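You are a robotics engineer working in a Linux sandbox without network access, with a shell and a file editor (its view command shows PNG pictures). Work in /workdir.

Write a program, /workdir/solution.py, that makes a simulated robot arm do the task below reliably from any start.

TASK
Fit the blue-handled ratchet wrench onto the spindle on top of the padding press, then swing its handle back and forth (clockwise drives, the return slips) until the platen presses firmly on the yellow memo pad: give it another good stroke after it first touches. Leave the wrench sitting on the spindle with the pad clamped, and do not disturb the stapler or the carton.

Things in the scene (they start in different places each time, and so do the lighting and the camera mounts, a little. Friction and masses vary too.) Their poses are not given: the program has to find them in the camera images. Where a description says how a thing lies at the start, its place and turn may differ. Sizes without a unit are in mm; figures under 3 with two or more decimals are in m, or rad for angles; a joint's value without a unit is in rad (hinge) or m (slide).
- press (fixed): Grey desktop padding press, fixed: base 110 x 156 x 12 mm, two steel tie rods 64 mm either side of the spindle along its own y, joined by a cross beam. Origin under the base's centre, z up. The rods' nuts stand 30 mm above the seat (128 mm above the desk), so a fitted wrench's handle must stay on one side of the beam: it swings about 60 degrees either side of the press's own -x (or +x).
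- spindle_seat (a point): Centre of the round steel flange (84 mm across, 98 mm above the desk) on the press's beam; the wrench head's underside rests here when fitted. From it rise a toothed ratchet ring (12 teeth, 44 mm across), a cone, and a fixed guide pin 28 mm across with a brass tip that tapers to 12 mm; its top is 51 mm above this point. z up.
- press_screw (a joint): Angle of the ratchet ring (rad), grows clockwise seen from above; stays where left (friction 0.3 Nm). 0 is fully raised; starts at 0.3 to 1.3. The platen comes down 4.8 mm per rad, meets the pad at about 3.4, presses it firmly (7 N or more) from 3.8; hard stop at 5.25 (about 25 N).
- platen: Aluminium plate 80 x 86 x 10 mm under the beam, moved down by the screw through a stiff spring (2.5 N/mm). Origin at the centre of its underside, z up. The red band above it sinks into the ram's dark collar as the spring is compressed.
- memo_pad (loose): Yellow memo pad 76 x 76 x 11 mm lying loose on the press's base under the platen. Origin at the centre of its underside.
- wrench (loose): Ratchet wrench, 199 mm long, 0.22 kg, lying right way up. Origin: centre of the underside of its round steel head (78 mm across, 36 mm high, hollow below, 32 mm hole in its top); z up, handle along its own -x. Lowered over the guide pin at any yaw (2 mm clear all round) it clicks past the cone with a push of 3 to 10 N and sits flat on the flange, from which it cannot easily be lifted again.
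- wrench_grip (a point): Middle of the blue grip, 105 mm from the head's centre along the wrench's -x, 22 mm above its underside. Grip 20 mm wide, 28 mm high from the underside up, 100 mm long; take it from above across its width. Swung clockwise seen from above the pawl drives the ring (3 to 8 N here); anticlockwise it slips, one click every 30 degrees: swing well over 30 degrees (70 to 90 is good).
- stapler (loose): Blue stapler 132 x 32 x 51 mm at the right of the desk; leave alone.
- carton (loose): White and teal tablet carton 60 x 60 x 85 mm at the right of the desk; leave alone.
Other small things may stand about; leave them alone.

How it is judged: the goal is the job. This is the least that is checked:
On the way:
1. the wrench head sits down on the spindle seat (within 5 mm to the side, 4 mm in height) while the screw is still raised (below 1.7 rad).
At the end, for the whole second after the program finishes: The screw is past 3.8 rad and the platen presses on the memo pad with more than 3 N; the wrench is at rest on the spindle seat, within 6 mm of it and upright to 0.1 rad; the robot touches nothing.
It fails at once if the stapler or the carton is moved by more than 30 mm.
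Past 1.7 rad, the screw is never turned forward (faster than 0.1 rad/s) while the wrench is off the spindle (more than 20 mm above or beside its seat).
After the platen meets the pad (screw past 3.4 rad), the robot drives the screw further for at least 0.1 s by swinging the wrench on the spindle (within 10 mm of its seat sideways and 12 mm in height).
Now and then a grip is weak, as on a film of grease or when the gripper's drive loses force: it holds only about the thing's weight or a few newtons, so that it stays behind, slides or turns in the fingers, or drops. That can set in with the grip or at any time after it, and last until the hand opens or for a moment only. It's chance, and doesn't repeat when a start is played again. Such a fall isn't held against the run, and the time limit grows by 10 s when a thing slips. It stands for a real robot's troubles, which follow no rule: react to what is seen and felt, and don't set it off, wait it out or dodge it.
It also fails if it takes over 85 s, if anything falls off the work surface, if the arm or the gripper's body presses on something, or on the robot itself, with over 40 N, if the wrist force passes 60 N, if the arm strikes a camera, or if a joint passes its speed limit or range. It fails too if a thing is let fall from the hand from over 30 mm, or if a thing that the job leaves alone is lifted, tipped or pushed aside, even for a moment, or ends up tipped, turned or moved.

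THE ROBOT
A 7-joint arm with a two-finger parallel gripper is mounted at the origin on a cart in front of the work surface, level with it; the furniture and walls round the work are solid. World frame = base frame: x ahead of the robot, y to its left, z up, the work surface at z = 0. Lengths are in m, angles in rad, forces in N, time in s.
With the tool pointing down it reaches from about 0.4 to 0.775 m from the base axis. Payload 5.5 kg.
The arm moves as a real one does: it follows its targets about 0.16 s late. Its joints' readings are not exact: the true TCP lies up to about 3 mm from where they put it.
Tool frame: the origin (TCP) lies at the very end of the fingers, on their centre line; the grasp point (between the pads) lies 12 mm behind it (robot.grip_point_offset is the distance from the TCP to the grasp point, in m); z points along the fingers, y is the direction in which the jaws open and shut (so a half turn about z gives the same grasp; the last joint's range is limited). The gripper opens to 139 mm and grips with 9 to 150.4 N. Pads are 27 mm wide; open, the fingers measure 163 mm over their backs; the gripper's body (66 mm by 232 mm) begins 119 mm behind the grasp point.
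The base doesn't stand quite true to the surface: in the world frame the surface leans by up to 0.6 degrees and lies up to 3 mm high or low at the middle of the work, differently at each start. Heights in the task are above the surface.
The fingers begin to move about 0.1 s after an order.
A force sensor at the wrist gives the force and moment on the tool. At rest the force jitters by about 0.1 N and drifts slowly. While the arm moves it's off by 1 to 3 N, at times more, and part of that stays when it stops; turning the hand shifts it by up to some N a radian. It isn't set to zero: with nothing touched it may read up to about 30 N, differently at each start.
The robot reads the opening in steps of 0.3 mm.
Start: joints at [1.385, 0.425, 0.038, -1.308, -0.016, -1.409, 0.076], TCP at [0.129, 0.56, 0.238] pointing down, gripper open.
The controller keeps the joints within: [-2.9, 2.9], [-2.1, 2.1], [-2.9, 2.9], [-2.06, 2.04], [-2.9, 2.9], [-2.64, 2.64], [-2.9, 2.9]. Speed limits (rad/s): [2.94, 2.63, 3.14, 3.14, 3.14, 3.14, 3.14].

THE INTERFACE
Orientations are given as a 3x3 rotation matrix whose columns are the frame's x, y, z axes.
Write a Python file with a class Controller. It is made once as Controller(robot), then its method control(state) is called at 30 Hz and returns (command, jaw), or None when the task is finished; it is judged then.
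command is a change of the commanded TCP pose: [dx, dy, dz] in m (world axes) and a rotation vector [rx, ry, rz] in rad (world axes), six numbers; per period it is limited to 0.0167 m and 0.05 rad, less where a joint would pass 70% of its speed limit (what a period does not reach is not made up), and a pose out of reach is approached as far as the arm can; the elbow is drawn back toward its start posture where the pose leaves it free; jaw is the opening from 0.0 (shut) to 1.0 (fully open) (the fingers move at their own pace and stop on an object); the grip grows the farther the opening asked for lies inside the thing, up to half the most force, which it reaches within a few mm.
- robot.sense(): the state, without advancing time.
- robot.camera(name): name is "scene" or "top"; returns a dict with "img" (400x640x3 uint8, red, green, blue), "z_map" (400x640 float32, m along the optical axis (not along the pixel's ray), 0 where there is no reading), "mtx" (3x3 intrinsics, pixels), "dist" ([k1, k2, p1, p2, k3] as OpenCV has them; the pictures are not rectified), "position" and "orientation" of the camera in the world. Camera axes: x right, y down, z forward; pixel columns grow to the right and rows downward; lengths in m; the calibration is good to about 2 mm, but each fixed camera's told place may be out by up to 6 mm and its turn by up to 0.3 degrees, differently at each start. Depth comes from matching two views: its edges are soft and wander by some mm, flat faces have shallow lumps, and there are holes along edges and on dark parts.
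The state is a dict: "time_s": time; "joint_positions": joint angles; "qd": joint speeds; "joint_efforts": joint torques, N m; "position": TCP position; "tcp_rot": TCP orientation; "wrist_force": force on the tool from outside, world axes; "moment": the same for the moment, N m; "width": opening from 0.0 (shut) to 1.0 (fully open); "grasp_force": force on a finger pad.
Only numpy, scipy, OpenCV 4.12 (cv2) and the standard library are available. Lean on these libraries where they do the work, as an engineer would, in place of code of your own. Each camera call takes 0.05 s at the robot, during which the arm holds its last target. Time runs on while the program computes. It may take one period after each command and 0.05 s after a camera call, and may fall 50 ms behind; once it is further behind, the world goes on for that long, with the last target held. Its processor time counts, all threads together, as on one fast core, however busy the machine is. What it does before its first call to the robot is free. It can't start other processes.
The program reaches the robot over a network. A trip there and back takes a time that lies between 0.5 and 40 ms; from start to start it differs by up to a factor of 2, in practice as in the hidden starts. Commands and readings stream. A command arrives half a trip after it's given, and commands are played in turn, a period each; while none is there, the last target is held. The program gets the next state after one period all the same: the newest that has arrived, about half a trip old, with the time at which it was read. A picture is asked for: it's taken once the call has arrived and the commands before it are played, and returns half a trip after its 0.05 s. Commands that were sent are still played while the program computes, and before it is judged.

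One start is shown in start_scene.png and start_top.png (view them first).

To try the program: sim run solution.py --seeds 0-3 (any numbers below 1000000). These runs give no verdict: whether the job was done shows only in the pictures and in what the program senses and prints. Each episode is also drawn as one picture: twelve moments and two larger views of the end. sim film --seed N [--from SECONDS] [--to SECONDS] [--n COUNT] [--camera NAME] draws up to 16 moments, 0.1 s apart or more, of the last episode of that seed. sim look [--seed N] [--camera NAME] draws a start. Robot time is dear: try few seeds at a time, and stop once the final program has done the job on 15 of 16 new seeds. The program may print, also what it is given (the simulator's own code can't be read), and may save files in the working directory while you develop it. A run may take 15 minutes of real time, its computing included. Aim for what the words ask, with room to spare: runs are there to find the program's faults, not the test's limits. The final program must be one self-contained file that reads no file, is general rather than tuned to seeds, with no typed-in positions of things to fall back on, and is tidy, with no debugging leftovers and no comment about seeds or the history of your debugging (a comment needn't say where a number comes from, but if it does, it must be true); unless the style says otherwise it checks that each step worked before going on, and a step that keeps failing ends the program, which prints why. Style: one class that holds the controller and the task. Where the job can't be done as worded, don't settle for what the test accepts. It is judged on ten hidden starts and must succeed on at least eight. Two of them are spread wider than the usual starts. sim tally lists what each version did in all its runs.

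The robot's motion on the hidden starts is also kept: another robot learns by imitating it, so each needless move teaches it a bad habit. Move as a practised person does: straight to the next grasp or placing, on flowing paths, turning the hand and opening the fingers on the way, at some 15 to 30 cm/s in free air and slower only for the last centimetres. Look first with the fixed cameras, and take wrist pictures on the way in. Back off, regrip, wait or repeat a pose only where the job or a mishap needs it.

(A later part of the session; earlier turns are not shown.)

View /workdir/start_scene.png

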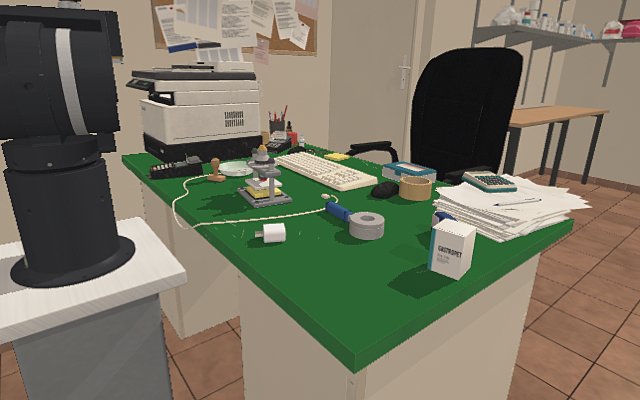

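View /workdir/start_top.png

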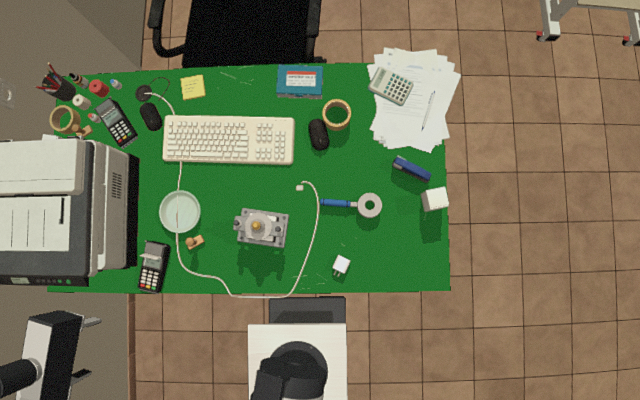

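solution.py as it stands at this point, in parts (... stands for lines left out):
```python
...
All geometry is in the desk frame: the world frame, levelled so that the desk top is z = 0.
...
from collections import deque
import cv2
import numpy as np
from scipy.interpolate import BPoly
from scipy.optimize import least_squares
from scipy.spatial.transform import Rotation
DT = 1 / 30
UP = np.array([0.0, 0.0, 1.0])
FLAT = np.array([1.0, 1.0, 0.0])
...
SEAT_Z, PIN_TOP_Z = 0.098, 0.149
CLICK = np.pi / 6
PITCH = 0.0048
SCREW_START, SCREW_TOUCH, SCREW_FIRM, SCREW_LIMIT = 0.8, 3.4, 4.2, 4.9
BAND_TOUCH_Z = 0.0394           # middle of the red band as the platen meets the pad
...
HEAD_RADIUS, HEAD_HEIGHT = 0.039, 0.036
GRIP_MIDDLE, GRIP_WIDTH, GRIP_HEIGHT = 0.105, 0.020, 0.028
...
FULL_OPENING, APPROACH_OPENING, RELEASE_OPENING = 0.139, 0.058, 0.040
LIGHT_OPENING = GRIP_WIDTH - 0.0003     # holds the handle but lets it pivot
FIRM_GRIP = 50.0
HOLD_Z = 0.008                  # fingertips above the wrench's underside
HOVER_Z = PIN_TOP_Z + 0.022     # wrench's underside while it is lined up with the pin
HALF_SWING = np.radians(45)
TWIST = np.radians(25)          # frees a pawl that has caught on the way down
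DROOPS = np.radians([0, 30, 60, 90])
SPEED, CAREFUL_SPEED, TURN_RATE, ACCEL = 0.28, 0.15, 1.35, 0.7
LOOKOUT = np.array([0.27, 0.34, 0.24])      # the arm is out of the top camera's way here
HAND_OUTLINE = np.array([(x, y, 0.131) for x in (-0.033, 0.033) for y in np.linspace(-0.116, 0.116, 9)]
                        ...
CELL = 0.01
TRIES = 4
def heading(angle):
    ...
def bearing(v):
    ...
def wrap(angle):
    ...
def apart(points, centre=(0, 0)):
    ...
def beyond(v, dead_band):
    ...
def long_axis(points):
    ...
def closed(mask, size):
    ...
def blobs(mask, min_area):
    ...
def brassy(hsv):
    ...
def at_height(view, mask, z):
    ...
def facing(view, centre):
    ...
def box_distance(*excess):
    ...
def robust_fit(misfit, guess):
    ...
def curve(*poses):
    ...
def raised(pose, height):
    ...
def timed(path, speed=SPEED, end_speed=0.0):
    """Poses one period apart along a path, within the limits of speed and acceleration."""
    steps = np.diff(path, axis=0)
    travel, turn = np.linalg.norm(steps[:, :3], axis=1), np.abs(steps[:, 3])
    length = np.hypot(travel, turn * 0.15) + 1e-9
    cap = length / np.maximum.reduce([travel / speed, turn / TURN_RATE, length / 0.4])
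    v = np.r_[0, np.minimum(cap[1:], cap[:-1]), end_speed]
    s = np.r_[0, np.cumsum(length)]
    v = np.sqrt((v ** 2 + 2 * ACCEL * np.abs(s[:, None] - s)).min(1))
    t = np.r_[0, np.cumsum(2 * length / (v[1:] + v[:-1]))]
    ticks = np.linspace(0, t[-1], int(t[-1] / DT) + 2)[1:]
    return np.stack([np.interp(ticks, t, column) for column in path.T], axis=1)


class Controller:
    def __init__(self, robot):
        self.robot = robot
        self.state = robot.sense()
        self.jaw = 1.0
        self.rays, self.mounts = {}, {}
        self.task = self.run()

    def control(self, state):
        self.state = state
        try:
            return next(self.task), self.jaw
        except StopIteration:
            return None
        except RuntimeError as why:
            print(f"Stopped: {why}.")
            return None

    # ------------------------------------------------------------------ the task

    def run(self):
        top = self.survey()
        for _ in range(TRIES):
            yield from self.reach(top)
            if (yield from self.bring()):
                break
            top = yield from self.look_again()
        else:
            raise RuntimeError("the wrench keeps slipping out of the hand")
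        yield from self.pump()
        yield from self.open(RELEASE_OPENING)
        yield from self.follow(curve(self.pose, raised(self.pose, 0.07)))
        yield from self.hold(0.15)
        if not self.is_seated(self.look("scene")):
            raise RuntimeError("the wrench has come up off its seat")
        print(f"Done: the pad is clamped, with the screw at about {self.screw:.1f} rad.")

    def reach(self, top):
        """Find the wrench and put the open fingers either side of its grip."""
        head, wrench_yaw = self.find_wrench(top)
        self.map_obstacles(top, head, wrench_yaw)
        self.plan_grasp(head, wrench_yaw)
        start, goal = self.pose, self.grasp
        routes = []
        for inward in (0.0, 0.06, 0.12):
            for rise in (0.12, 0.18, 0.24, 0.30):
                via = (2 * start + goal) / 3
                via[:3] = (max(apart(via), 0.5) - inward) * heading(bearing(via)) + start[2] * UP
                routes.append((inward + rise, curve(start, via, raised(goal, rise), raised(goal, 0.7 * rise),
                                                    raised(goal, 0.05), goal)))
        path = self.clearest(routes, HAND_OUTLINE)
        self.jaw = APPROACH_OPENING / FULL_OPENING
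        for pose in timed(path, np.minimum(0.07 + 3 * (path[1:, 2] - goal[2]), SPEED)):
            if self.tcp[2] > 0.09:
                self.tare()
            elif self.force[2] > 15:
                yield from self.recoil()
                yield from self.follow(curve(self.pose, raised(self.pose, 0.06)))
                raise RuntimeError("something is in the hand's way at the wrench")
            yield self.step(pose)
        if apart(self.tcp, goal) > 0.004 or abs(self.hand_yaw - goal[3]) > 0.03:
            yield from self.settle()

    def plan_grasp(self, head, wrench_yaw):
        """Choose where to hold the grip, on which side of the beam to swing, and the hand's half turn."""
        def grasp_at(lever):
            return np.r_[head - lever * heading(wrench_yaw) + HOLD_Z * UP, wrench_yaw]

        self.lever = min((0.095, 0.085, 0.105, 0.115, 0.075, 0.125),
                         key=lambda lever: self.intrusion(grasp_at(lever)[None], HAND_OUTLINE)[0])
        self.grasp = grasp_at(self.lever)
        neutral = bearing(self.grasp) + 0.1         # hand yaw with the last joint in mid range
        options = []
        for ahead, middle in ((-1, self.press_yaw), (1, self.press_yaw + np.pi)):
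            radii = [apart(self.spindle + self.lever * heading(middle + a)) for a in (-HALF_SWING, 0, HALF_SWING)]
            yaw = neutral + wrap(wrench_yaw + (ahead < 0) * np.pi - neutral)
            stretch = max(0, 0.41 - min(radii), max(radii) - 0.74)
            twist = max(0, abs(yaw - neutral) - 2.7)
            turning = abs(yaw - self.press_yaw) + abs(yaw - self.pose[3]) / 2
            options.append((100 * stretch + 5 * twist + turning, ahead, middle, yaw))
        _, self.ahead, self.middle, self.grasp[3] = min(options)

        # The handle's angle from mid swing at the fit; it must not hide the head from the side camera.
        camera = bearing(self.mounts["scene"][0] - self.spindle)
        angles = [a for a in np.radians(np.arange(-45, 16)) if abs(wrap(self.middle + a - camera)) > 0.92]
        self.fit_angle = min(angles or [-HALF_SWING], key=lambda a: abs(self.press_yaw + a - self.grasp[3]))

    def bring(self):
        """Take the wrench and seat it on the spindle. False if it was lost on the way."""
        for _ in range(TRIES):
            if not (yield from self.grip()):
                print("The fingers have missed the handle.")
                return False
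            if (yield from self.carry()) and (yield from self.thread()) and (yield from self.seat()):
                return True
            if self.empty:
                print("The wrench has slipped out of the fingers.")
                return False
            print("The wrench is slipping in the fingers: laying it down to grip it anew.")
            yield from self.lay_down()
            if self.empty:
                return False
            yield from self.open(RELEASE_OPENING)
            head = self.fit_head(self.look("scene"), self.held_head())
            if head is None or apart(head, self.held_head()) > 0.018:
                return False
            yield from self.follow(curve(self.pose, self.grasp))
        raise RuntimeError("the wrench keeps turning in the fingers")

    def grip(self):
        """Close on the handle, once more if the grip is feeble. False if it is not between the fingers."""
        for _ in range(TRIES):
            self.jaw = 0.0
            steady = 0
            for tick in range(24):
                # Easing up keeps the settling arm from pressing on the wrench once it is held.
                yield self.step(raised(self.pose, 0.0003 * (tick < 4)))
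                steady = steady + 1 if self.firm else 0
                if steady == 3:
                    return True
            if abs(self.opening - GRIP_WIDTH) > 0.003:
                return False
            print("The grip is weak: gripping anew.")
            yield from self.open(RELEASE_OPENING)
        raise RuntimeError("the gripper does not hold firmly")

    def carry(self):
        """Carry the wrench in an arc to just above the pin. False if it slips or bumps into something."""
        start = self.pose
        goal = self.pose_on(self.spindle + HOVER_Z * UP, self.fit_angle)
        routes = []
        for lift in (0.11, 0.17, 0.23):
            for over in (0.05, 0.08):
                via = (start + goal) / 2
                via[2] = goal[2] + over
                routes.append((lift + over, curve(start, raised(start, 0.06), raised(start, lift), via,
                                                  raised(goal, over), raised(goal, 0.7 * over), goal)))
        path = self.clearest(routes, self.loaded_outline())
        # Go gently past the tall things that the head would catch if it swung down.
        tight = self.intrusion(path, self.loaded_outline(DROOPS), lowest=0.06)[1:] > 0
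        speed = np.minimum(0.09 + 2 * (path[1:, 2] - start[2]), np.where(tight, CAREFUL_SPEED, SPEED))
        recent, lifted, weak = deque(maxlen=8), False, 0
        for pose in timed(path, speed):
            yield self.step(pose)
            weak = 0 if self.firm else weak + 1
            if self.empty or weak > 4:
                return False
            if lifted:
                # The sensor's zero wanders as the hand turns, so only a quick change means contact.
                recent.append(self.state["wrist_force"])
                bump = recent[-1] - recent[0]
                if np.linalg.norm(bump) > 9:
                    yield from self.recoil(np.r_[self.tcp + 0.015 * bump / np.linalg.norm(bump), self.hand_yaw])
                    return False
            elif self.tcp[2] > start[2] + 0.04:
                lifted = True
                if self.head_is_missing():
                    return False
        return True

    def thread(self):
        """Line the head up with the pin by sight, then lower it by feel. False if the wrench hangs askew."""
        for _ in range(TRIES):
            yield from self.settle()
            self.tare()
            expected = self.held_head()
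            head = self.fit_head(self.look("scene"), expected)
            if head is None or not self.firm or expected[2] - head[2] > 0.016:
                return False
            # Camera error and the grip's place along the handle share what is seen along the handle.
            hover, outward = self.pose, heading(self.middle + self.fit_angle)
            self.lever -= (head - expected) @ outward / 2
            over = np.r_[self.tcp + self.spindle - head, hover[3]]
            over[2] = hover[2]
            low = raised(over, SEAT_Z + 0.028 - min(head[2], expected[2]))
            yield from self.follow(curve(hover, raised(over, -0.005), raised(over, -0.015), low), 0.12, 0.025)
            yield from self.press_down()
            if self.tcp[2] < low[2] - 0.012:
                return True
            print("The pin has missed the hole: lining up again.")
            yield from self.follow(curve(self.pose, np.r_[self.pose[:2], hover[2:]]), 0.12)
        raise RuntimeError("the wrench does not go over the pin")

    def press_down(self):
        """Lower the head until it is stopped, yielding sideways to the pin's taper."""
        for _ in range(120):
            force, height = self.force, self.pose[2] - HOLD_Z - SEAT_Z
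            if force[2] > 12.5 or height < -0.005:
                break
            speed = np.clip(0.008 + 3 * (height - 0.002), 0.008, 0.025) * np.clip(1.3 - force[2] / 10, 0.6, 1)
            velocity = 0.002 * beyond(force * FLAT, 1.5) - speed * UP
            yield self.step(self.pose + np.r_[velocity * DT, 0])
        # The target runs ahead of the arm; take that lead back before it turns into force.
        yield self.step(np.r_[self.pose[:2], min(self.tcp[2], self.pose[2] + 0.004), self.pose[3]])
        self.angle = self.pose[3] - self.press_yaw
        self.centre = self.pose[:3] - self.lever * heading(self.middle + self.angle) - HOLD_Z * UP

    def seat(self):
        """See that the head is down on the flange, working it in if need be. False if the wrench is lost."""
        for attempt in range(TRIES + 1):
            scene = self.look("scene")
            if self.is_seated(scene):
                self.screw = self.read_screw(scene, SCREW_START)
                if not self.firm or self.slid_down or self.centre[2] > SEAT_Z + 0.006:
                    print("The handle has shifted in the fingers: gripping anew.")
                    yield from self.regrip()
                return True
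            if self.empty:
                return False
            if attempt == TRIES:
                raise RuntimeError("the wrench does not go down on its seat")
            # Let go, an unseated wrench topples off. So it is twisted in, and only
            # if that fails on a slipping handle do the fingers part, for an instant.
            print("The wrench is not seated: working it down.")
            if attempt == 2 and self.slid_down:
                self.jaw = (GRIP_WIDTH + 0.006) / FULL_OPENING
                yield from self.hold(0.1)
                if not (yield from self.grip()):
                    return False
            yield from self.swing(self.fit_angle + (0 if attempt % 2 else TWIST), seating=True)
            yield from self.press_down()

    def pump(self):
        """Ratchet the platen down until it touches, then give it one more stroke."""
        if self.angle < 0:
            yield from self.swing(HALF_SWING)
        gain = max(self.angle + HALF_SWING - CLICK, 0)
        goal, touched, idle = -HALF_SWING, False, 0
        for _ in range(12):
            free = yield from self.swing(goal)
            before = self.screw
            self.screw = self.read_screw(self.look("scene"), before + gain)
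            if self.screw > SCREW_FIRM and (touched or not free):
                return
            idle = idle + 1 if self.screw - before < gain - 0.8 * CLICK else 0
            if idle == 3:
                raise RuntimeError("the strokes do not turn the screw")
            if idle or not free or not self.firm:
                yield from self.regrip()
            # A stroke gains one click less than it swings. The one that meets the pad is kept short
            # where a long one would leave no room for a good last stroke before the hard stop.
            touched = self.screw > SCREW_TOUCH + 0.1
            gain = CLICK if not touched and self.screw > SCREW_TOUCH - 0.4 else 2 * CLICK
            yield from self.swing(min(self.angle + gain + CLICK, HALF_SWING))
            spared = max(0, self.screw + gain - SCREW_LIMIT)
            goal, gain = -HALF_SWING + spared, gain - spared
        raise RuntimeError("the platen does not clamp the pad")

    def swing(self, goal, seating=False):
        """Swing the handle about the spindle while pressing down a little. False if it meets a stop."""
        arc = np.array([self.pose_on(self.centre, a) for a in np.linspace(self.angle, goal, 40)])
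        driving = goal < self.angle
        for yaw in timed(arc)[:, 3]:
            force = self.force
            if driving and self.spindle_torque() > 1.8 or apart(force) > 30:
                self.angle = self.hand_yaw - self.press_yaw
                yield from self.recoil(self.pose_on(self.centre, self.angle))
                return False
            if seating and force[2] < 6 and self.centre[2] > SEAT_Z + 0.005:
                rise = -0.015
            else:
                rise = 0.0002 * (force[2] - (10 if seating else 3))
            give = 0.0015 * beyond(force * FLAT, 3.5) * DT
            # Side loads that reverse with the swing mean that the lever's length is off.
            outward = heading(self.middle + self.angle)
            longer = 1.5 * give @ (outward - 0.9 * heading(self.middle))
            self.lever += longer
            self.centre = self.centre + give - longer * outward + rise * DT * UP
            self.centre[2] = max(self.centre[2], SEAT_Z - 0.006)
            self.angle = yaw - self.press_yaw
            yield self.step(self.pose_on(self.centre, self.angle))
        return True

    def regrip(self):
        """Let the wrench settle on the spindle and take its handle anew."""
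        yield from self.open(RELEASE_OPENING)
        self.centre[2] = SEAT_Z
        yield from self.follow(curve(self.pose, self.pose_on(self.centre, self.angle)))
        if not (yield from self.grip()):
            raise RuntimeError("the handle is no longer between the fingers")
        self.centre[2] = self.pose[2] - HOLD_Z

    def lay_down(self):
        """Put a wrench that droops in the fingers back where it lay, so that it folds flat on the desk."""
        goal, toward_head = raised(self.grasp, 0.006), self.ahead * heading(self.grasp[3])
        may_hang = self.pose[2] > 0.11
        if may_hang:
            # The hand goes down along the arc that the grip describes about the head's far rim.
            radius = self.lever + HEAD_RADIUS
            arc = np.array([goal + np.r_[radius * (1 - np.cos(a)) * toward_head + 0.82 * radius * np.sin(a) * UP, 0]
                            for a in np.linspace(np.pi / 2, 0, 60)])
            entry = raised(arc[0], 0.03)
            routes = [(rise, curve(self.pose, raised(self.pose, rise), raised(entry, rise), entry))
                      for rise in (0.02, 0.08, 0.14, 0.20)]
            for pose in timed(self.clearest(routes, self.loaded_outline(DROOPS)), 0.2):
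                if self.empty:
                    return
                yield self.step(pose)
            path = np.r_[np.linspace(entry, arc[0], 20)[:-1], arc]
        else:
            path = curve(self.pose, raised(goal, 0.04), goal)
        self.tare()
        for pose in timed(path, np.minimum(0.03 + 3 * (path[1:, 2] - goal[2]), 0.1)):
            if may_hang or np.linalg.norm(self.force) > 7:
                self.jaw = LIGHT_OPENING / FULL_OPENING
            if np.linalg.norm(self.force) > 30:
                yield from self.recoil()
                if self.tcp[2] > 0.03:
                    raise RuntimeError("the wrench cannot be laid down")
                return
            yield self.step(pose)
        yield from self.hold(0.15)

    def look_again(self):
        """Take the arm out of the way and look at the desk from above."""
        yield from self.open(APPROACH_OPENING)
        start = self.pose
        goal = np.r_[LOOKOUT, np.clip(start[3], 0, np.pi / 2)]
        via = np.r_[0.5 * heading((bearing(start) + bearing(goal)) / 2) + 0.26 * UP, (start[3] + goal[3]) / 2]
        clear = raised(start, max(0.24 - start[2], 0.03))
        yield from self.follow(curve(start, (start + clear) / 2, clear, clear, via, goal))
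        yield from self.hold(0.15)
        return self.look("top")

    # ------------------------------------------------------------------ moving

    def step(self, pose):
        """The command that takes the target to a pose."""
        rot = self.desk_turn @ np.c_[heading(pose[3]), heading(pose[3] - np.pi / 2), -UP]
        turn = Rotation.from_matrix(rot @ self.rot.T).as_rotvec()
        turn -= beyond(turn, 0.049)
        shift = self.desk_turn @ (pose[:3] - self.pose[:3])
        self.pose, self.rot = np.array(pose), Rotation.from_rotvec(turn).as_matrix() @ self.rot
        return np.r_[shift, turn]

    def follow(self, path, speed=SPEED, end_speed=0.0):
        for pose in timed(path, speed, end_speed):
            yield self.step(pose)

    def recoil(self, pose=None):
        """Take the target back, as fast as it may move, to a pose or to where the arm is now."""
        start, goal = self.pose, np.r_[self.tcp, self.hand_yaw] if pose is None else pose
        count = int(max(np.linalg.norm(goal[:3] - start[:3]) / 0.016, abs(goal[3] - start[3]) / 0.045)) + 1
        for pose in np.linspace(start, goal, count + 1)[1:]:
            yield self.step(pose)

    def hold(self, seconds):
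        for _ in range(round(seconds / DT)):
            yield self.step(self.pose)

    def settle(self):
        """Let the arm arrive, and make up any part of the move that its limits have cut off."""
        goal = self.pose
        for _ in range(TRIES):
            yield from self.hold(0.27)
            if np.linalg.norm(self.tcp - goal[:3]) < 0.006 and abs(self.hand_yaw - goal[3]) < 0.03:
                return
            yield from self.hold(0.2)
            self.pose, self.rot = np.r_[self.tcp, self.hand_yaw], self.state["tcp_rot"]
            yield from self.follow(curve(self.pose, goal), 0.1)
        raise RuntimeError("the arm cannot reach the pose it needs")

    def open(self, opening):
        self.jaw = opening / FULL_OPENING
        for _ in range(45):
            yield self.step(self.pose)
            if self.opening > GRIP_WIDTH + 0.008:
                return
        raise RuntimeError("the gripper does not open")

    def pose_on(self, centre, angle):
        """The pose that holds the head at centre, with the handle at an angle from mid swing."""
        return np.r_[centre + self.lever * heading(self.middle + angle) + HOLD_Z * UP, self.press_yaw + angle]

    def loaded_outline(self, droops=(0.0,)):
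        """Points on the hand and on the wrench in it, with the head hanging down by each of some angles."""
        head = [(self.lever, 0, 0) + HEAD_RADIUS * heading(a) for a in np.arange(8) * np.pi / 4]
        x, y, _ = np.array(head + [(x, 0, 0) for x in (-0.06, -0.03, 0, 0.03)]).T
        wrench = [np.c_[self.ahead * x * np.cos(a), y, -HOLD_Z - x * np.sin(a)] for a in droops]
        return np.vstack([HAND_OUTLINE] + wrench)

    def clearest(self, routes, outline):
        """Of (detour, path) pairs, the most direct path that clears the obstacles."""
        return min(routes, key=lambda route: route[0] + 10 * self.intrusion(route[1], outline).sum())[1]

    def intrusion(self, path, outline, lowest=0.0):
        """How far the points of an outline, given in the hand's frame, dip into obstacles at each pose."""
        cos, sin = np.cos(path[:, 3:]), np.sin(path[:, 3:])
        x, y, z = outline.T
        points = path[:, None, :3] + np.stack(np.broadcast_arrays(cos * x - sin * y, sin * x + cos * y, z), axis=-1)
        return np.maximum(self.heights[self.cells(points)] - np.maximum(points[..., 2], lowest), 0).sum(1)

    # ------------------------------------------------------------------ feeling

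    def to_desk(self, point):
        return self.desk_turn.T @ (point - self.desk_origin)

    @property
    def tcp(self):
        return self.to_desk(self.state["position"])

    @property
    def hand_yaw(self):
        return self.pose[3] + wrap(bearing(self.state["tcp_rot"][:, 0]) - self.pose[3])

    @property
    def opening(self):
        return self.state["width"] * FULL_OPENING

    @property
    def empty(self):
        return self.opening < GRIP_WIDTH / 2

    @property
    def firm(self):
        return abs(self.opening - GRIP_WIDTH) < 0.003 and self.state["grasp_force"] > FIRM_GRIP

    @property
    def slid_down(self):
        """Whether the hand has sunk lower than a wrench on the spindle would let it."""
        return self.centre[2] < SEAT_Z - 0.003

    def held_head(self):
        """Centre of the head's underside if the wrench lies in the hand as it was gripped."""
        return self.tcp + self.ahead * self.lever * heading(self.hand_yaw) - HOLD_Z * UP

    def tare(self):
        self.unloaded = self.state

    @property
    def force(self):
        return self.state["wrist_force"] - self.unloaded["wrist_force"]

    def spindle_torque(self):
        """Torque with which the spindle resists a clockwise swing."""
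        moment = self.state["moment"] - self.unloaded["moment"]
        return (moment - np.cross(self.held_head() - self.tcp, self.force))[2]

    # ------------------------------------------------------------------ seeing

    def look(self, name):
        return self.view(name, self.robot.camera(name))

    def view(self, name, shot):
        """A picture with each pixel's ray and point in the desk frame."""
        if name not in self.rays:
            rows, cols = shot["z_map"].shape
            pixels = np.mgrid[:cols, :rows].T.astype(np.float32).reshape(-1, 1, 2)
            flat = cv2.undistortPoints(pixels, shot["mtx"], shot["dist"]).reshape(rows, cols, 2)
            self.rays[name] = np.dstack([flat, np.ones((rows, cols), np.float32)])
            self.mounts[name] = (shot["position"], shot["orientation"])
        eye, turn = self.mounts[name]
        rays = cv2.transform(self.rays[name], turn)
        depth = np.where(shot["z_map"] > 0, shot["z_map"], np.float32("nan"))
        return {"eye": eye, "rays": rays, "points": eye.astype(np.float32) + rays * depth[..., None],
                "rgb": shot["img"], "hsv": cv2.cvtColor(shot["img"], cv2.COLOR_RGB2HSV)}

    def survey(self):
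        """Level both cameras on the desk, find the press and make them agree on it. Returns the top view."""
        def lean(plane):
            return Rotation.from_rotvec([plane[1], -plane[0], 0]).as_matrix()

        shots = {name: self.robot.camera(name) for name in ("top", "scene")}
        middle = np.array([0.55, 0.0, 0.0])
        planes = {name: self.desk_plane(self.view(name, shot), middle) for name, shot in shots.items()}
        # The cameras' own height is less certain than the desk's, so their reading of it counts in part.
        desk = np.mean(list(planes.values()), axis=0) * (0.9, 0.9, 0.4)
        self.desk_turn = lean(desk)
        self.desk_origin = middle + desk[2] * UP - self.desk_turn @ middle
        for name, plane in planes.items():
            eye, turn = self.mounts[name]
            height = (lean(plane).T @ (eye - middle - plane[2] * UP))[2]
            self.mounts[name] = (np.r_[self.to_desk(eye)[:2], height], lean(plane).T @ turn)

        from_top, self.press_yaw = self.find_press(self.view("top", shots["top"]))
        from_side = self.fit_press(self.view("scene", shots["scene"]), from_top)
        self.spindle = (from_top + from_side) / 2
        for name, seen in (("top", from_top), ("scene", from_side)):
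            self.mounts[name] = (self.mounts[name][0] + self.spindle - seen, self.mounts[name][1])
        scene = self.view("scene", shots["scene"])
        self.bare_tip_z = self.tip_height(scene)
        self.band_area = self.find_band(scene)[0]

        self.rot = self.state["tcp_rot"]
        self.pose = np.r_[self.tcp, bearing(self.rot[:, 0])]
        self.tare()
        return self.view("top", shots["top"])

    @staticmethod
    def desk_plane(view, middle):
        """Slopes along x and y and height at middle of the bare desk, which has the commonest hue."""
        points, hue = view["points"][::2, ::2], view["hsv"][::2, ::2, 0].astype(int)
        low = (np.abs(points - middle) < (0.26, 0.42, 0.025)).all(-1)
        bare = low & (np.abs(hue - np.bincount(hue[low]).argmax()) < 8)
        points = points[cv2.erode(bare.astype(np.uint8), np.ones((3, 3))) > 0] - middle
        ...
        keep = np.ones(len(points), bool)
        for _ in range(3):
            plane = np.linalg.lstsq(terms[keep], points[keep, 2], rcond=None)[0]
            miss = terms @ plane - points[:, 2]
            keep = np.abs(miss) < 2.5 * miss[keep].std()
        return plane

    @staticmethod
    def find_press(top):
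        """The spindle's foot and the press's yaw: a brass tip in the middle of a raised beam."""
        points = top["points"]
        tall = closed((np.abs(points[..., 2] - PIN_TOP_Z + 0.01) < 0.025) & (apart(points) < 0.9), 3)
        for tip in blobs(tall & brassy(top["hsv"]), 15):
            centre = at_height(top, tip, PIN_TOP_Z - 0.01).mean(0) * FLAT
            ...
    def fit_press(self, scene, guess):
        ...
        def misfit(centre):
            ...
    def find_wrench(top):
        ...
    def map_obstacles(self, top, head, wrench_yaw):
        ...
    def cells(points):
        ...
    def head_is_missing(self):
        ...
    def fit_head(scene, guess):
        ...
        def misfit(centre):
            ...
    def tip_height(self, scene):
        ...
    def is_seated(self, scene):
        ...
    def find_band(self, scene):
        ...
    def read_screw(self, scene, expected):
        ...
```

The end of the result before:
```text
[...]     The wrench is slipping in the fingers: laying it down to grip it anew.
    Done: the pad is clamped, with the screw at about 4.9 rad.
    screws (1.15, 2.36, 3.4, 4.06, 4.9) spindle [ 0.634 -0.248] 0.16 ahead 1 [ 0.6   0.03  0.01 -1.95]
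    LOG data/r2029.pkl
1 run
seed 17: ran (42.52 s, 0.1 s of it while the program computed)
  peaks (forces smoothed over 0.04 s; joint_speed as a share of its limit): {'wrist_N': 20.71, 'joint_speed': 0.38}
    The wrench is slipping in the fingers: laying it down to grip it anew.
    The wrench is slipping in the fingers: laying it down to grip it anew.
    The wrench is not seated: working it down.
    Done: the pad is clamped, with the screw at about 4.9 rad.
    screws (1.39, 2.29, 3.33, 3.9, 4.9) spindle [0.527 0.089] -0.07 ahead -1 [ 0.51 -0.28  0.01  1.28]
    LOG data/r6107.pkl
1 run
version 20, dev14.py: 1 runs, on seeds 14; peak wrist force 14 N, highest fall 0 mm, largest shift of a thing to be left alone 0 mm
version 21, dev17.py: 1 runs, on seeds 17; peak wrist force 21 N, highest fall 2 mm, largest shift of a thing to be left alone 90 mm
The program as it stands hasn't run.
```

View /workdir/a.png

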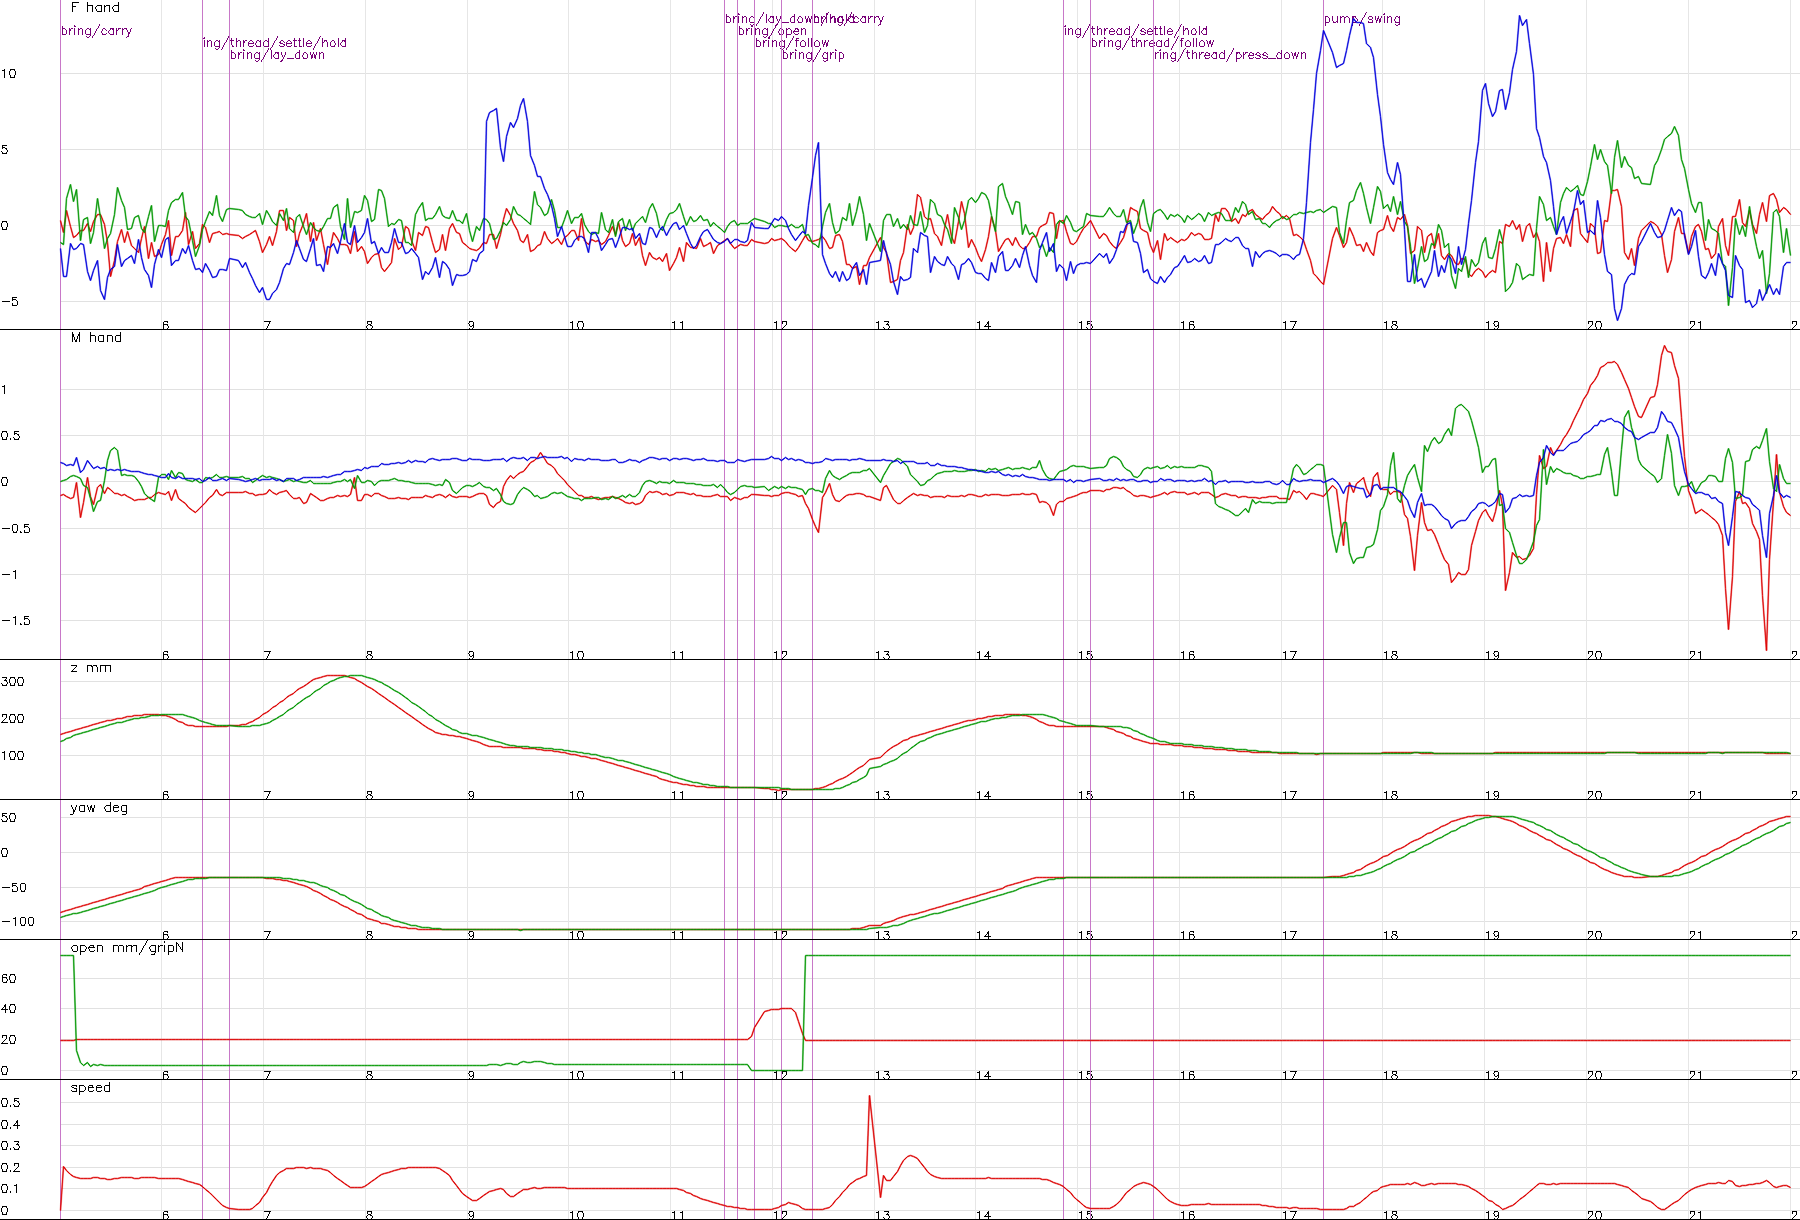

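```bash
cd /workdir; sim film --seed 17 --from 6 --to 24 --n 16 --camera top; sim film --seed 17 --from 6 --to 24 --n 16; python3 pl.py r6107 4 30 a.png; ls -t pics | head -2
```

View /workdir/pics/part_5_17.png

View /workdir/pics/part_4_17.png

View /workdir/a.png

```text
picture: /workdir/pics/part_4_17.png
picture: /workdir/pics/part_5_17.png
part_5_17.png
part_4_17.png
```

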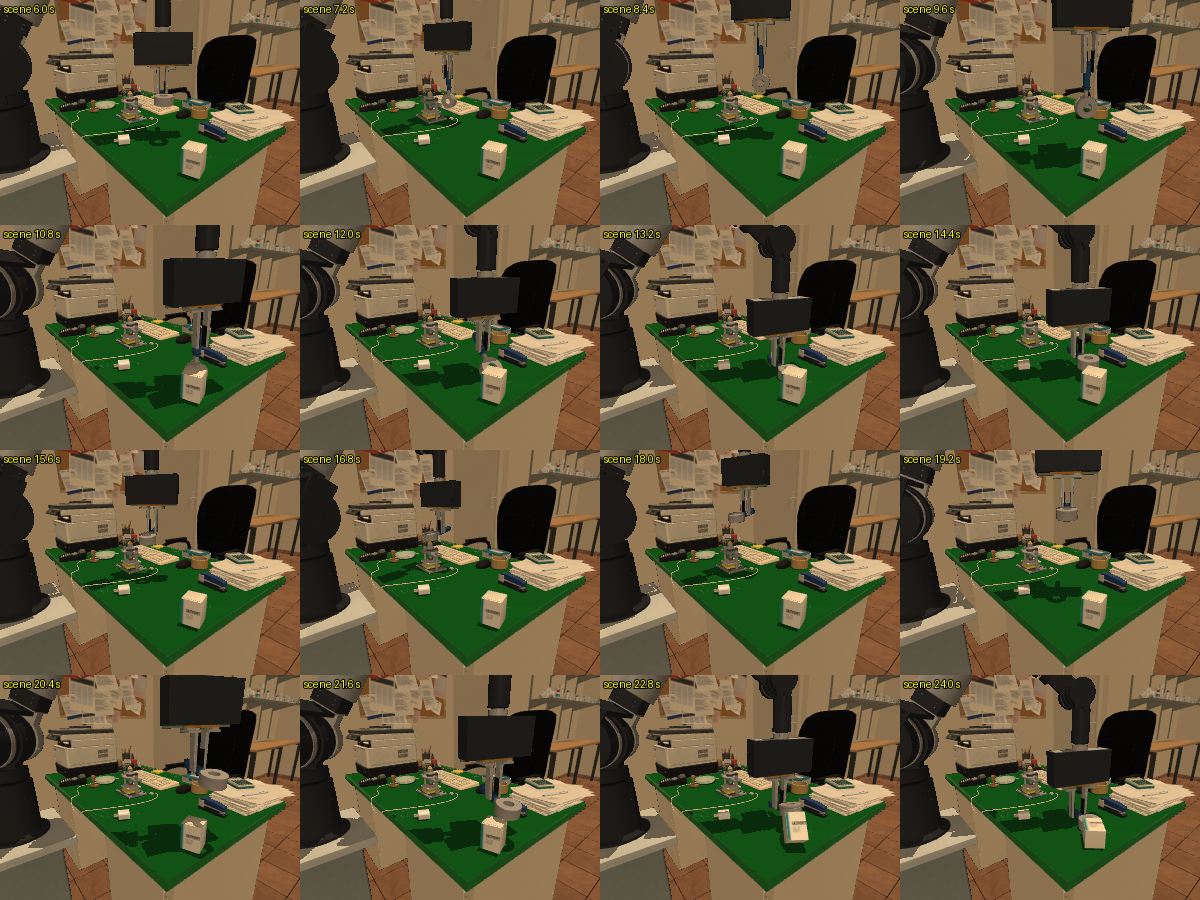

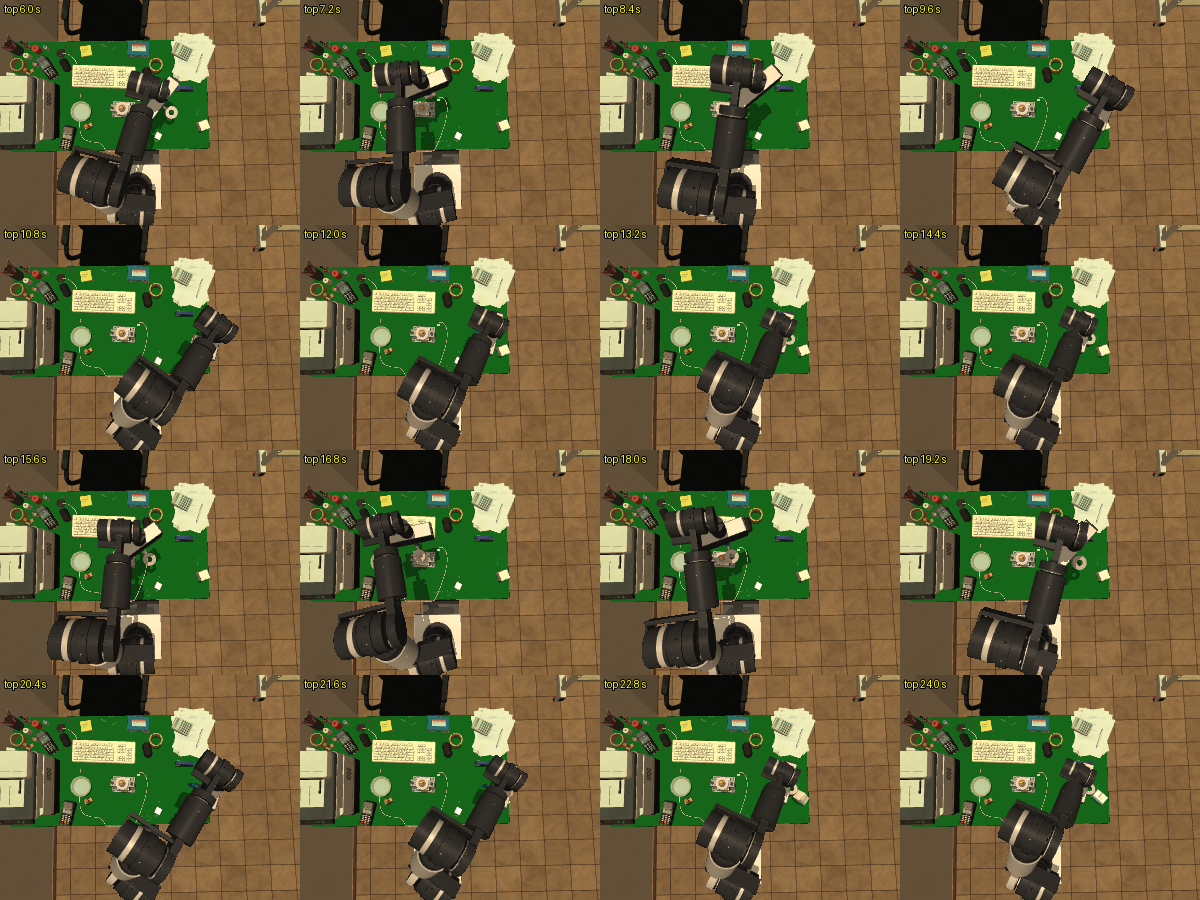

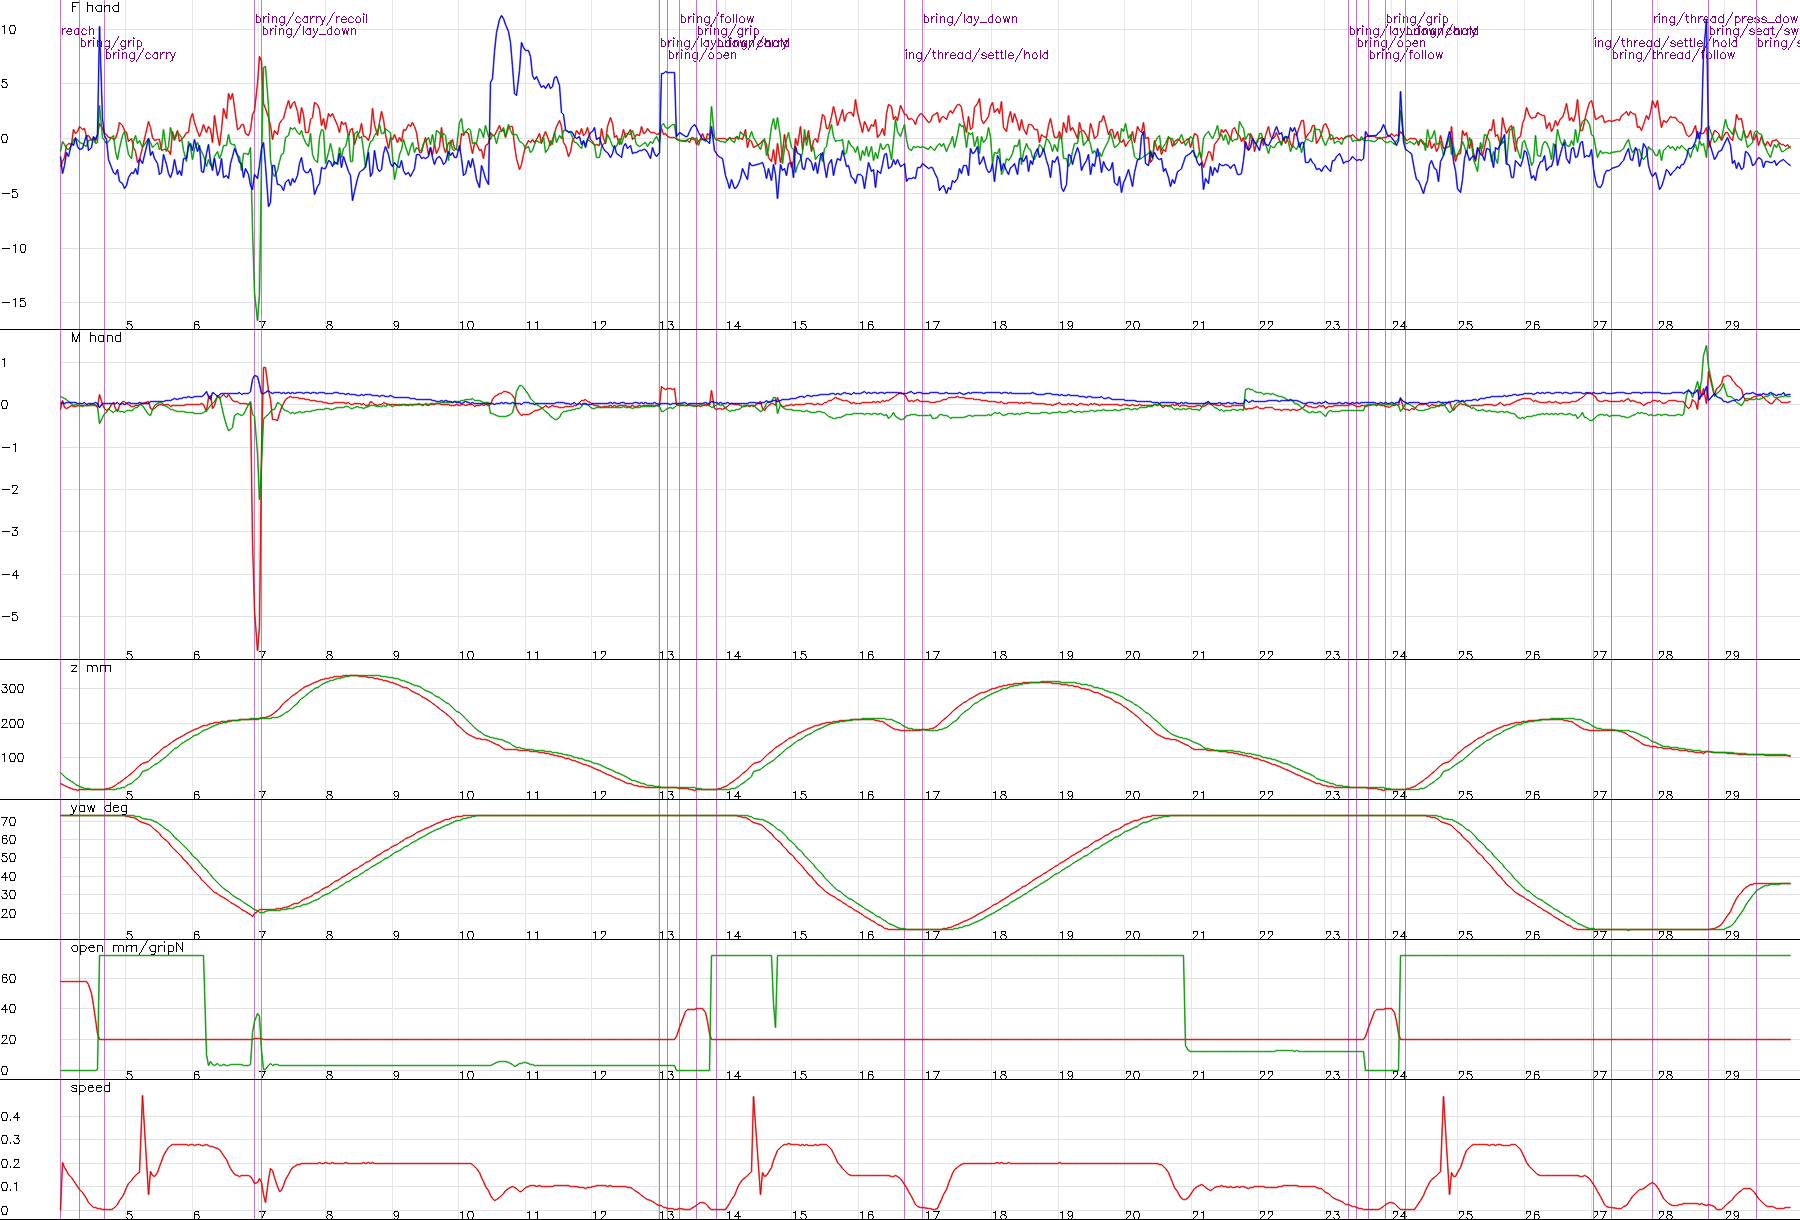

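```bash
cd /workdir; python3 - <<'E'
s=open('solution.py').read()
def rp(a,b):
    global s
    assert s.count(a)==1,a
    s=s.replace(a,b)
i=s.index("        may_hang = self.pose[2] > 0.11"); j=s.index("        else:\n            path = curve(self.pose, raised(goal, 0.04)")
s=s[:i]+'''        aloft = self.pose[2] > 0.11
        if aloft:
            above = raised(goal, 0.22)
            routes = [(rise, curve(self.pose, raised(self.pose, rise), raised(above, rise / 2), above))
                      for rise in (0.02, 0.08, 0.14, 0.20)]
            for pose in timed(self.clearest(routes, self.loaded_outline(DROOPS)), 0.2):
                if self.empty:
                    return
                yield self.step(pose)
            yield from self.hold(0.2)
            # Go down along the arc that the grip describes about the head's far rim. Joining it at
            # the angle that the wrench hangs at keeps the head over the spot it came from.
            radius = self.lever + HEAD_RADIUS
            angles = np.linspace(self.find_droop(self.look("scene")), 0, 60)[:, None]
            arc = goal + np.c_[radius * (1 - np.cos(angles)) * toward_head + 0.82 * radius * np.sin(angles) * UP,
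                               np.zeros(len(angles))]
            entry = raised(arc[0], 0.04)
            yield from self.follow(curve(above, raised(entry, 0.03), entry), CAREFUL_SPEED)
            path = np.r_[np.linspace(entry, arc[0], 20)[:-1], arc]
'''+s[j:]
rp("if may_hang or np","if aloft or np")
rp('''    @staticmethod
    def fit_head(''','''    def find_droop(self, scene):
        """The angle, up to a right angle, by which the held wrench's head hangs down."""
        pivot = self.tcp + (HEAD_HEIGHT / 2 - HOLD_Z) * UP
        offsets = scene["points"][apart(scene["points"], pivot) < 0.17] - pivot
        x, y, z = (offsets[offsets[:, 2] > -0.18] @ Rotation.from_rotvec(self.hand_yaw * UP).as_matrix()).T

        def support(angle, lever):
            along = self.ahead * x * np.cos(angle) - z * np.sin(angle)
            across = self.ahead * x * np.sin(angle) + z * np.cos(angle)
            distance = box_distance(np.hypot(along - lever, y) - HEAD_RADIUS, np.abs(across) - HEAD_HEIGHT / 2)
            return np.exp(-(distance / 0.006) ** 2).sum()

        _, angle = max((support(angle, self.lever + slid), angle)
                       for angle in np.radians(np.arange(4, 130, 6)) for slid in (0, 0.02))
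        return min(angle, np.pi / 2)

    @staticmethod
    def fit_head(''')
open('solution.py','w').write(s)
d=open('devtail.py').read()
d=d.replace("    _s = ()\n","    _s = ()\n    def find_droop(s, v):\n        a = super().find_droop(v); print('droop', np.degrees(a)); return a\n")
open('devtail.py','w').write(d)
E
t(){ cat solution.py devtail.py weak.py > dev$1.py; echo "TRIG=lambda s,ph:$2; OPEN=${3:-.01995}" >> dev$1.py; sim run dev$1.py --seeds $1 | grep -v "drawn\|printed"; }
mk(){ cat solution.py devtail.py droop.py > dev.py; echo "THETA=$1" >> dev.py; }
mk 12; sim run dev.py --seeds 17 | grep -v "drawn\|printed"; t 17 "'carry' in ph and s.tcp[2]>.16"; t 15 "'grip' in ph" .019975;  sim tally | tail -4
```

```text
seed 17: ran (32.43 s, 0.08 s of it while the program computed)
  peaks (forces smoothed over 0.04 s; joint_speed as a share of its limit): {'wrist_N': 15.22, 'joint_speed': 0.37}
    The wrench is slipping in the fingers: laying it down to grip it anew.
    droop 16.0
    Done: the pad is clamped, with the screw at about 4.9 rad.
    screws (1.39, 1.8, 2.79, 3.9, 4.9) spindle [0.527 0.089] -0.07 ahead -1 [ 0.51 -0.28  0.01  1.28]
    LOG data/r6107.pkl
1 run
seed 17: ran (32.83 s, 0.08 s of it while the program computed)
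  peaks (forces smoothed over 0.04 s; joint_speed as a share of its limit): {'wrist_N': 20.46, 'joint_speed': 0.38}
    The wrench is slipping in the fingers: laying it down to grip it anew.
    droop 90.0
    Done: the pad is clamped, with the screw at about 4.9 rad.
    screws (1.39, 1.8, 2.79, 3.9, 4.9) spindle [0.527 0.089] -0.07 ahead -1 [ 0.51 -0.28  0.01  1.28]
    LOG data/r6107.pkl
1 run
seed 15: ran (26.17 s, 0.08 s of it while the program computed)
  peaks (forces smoothed over 0.04 s; joint_speed as a share of its limit): {'wrist_N': 25.62, 'joint_speed': 0.5}
    The wrench is slipping in the fingers: laying it down to grip it anew.
    The wrench is not seated: working it down.
    Done: the pad is clamped, with the screw at about 4.9 rad.
    screws (1.21, 2.34, 3.34, 3.92, 4.9) spindle [0.542 0.129] -0.29 ahead 1 [ 0.5  -0.09  0.01 -0.82]
    LOG data/r0793.pkl
1 run
version 22, dev.py: 1 runs, on seeds 17; peak wrist force 15 N, highest fall 0 mm, largest shift of a thing to be left alone 0 mm
version 23, dev17.py: 1 runs, on seeds 17; peak wrist force 20 N, highest fall 0 mm, largest shift of a thing to be left alone 0 mm
version 24, dev15.py: 1 runs, on seeds 15; peak wrist force 26 N, highest fall 0 mm, largest shift of a thing to be left alone 0 mm
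The program as it stands hasn't run.
```

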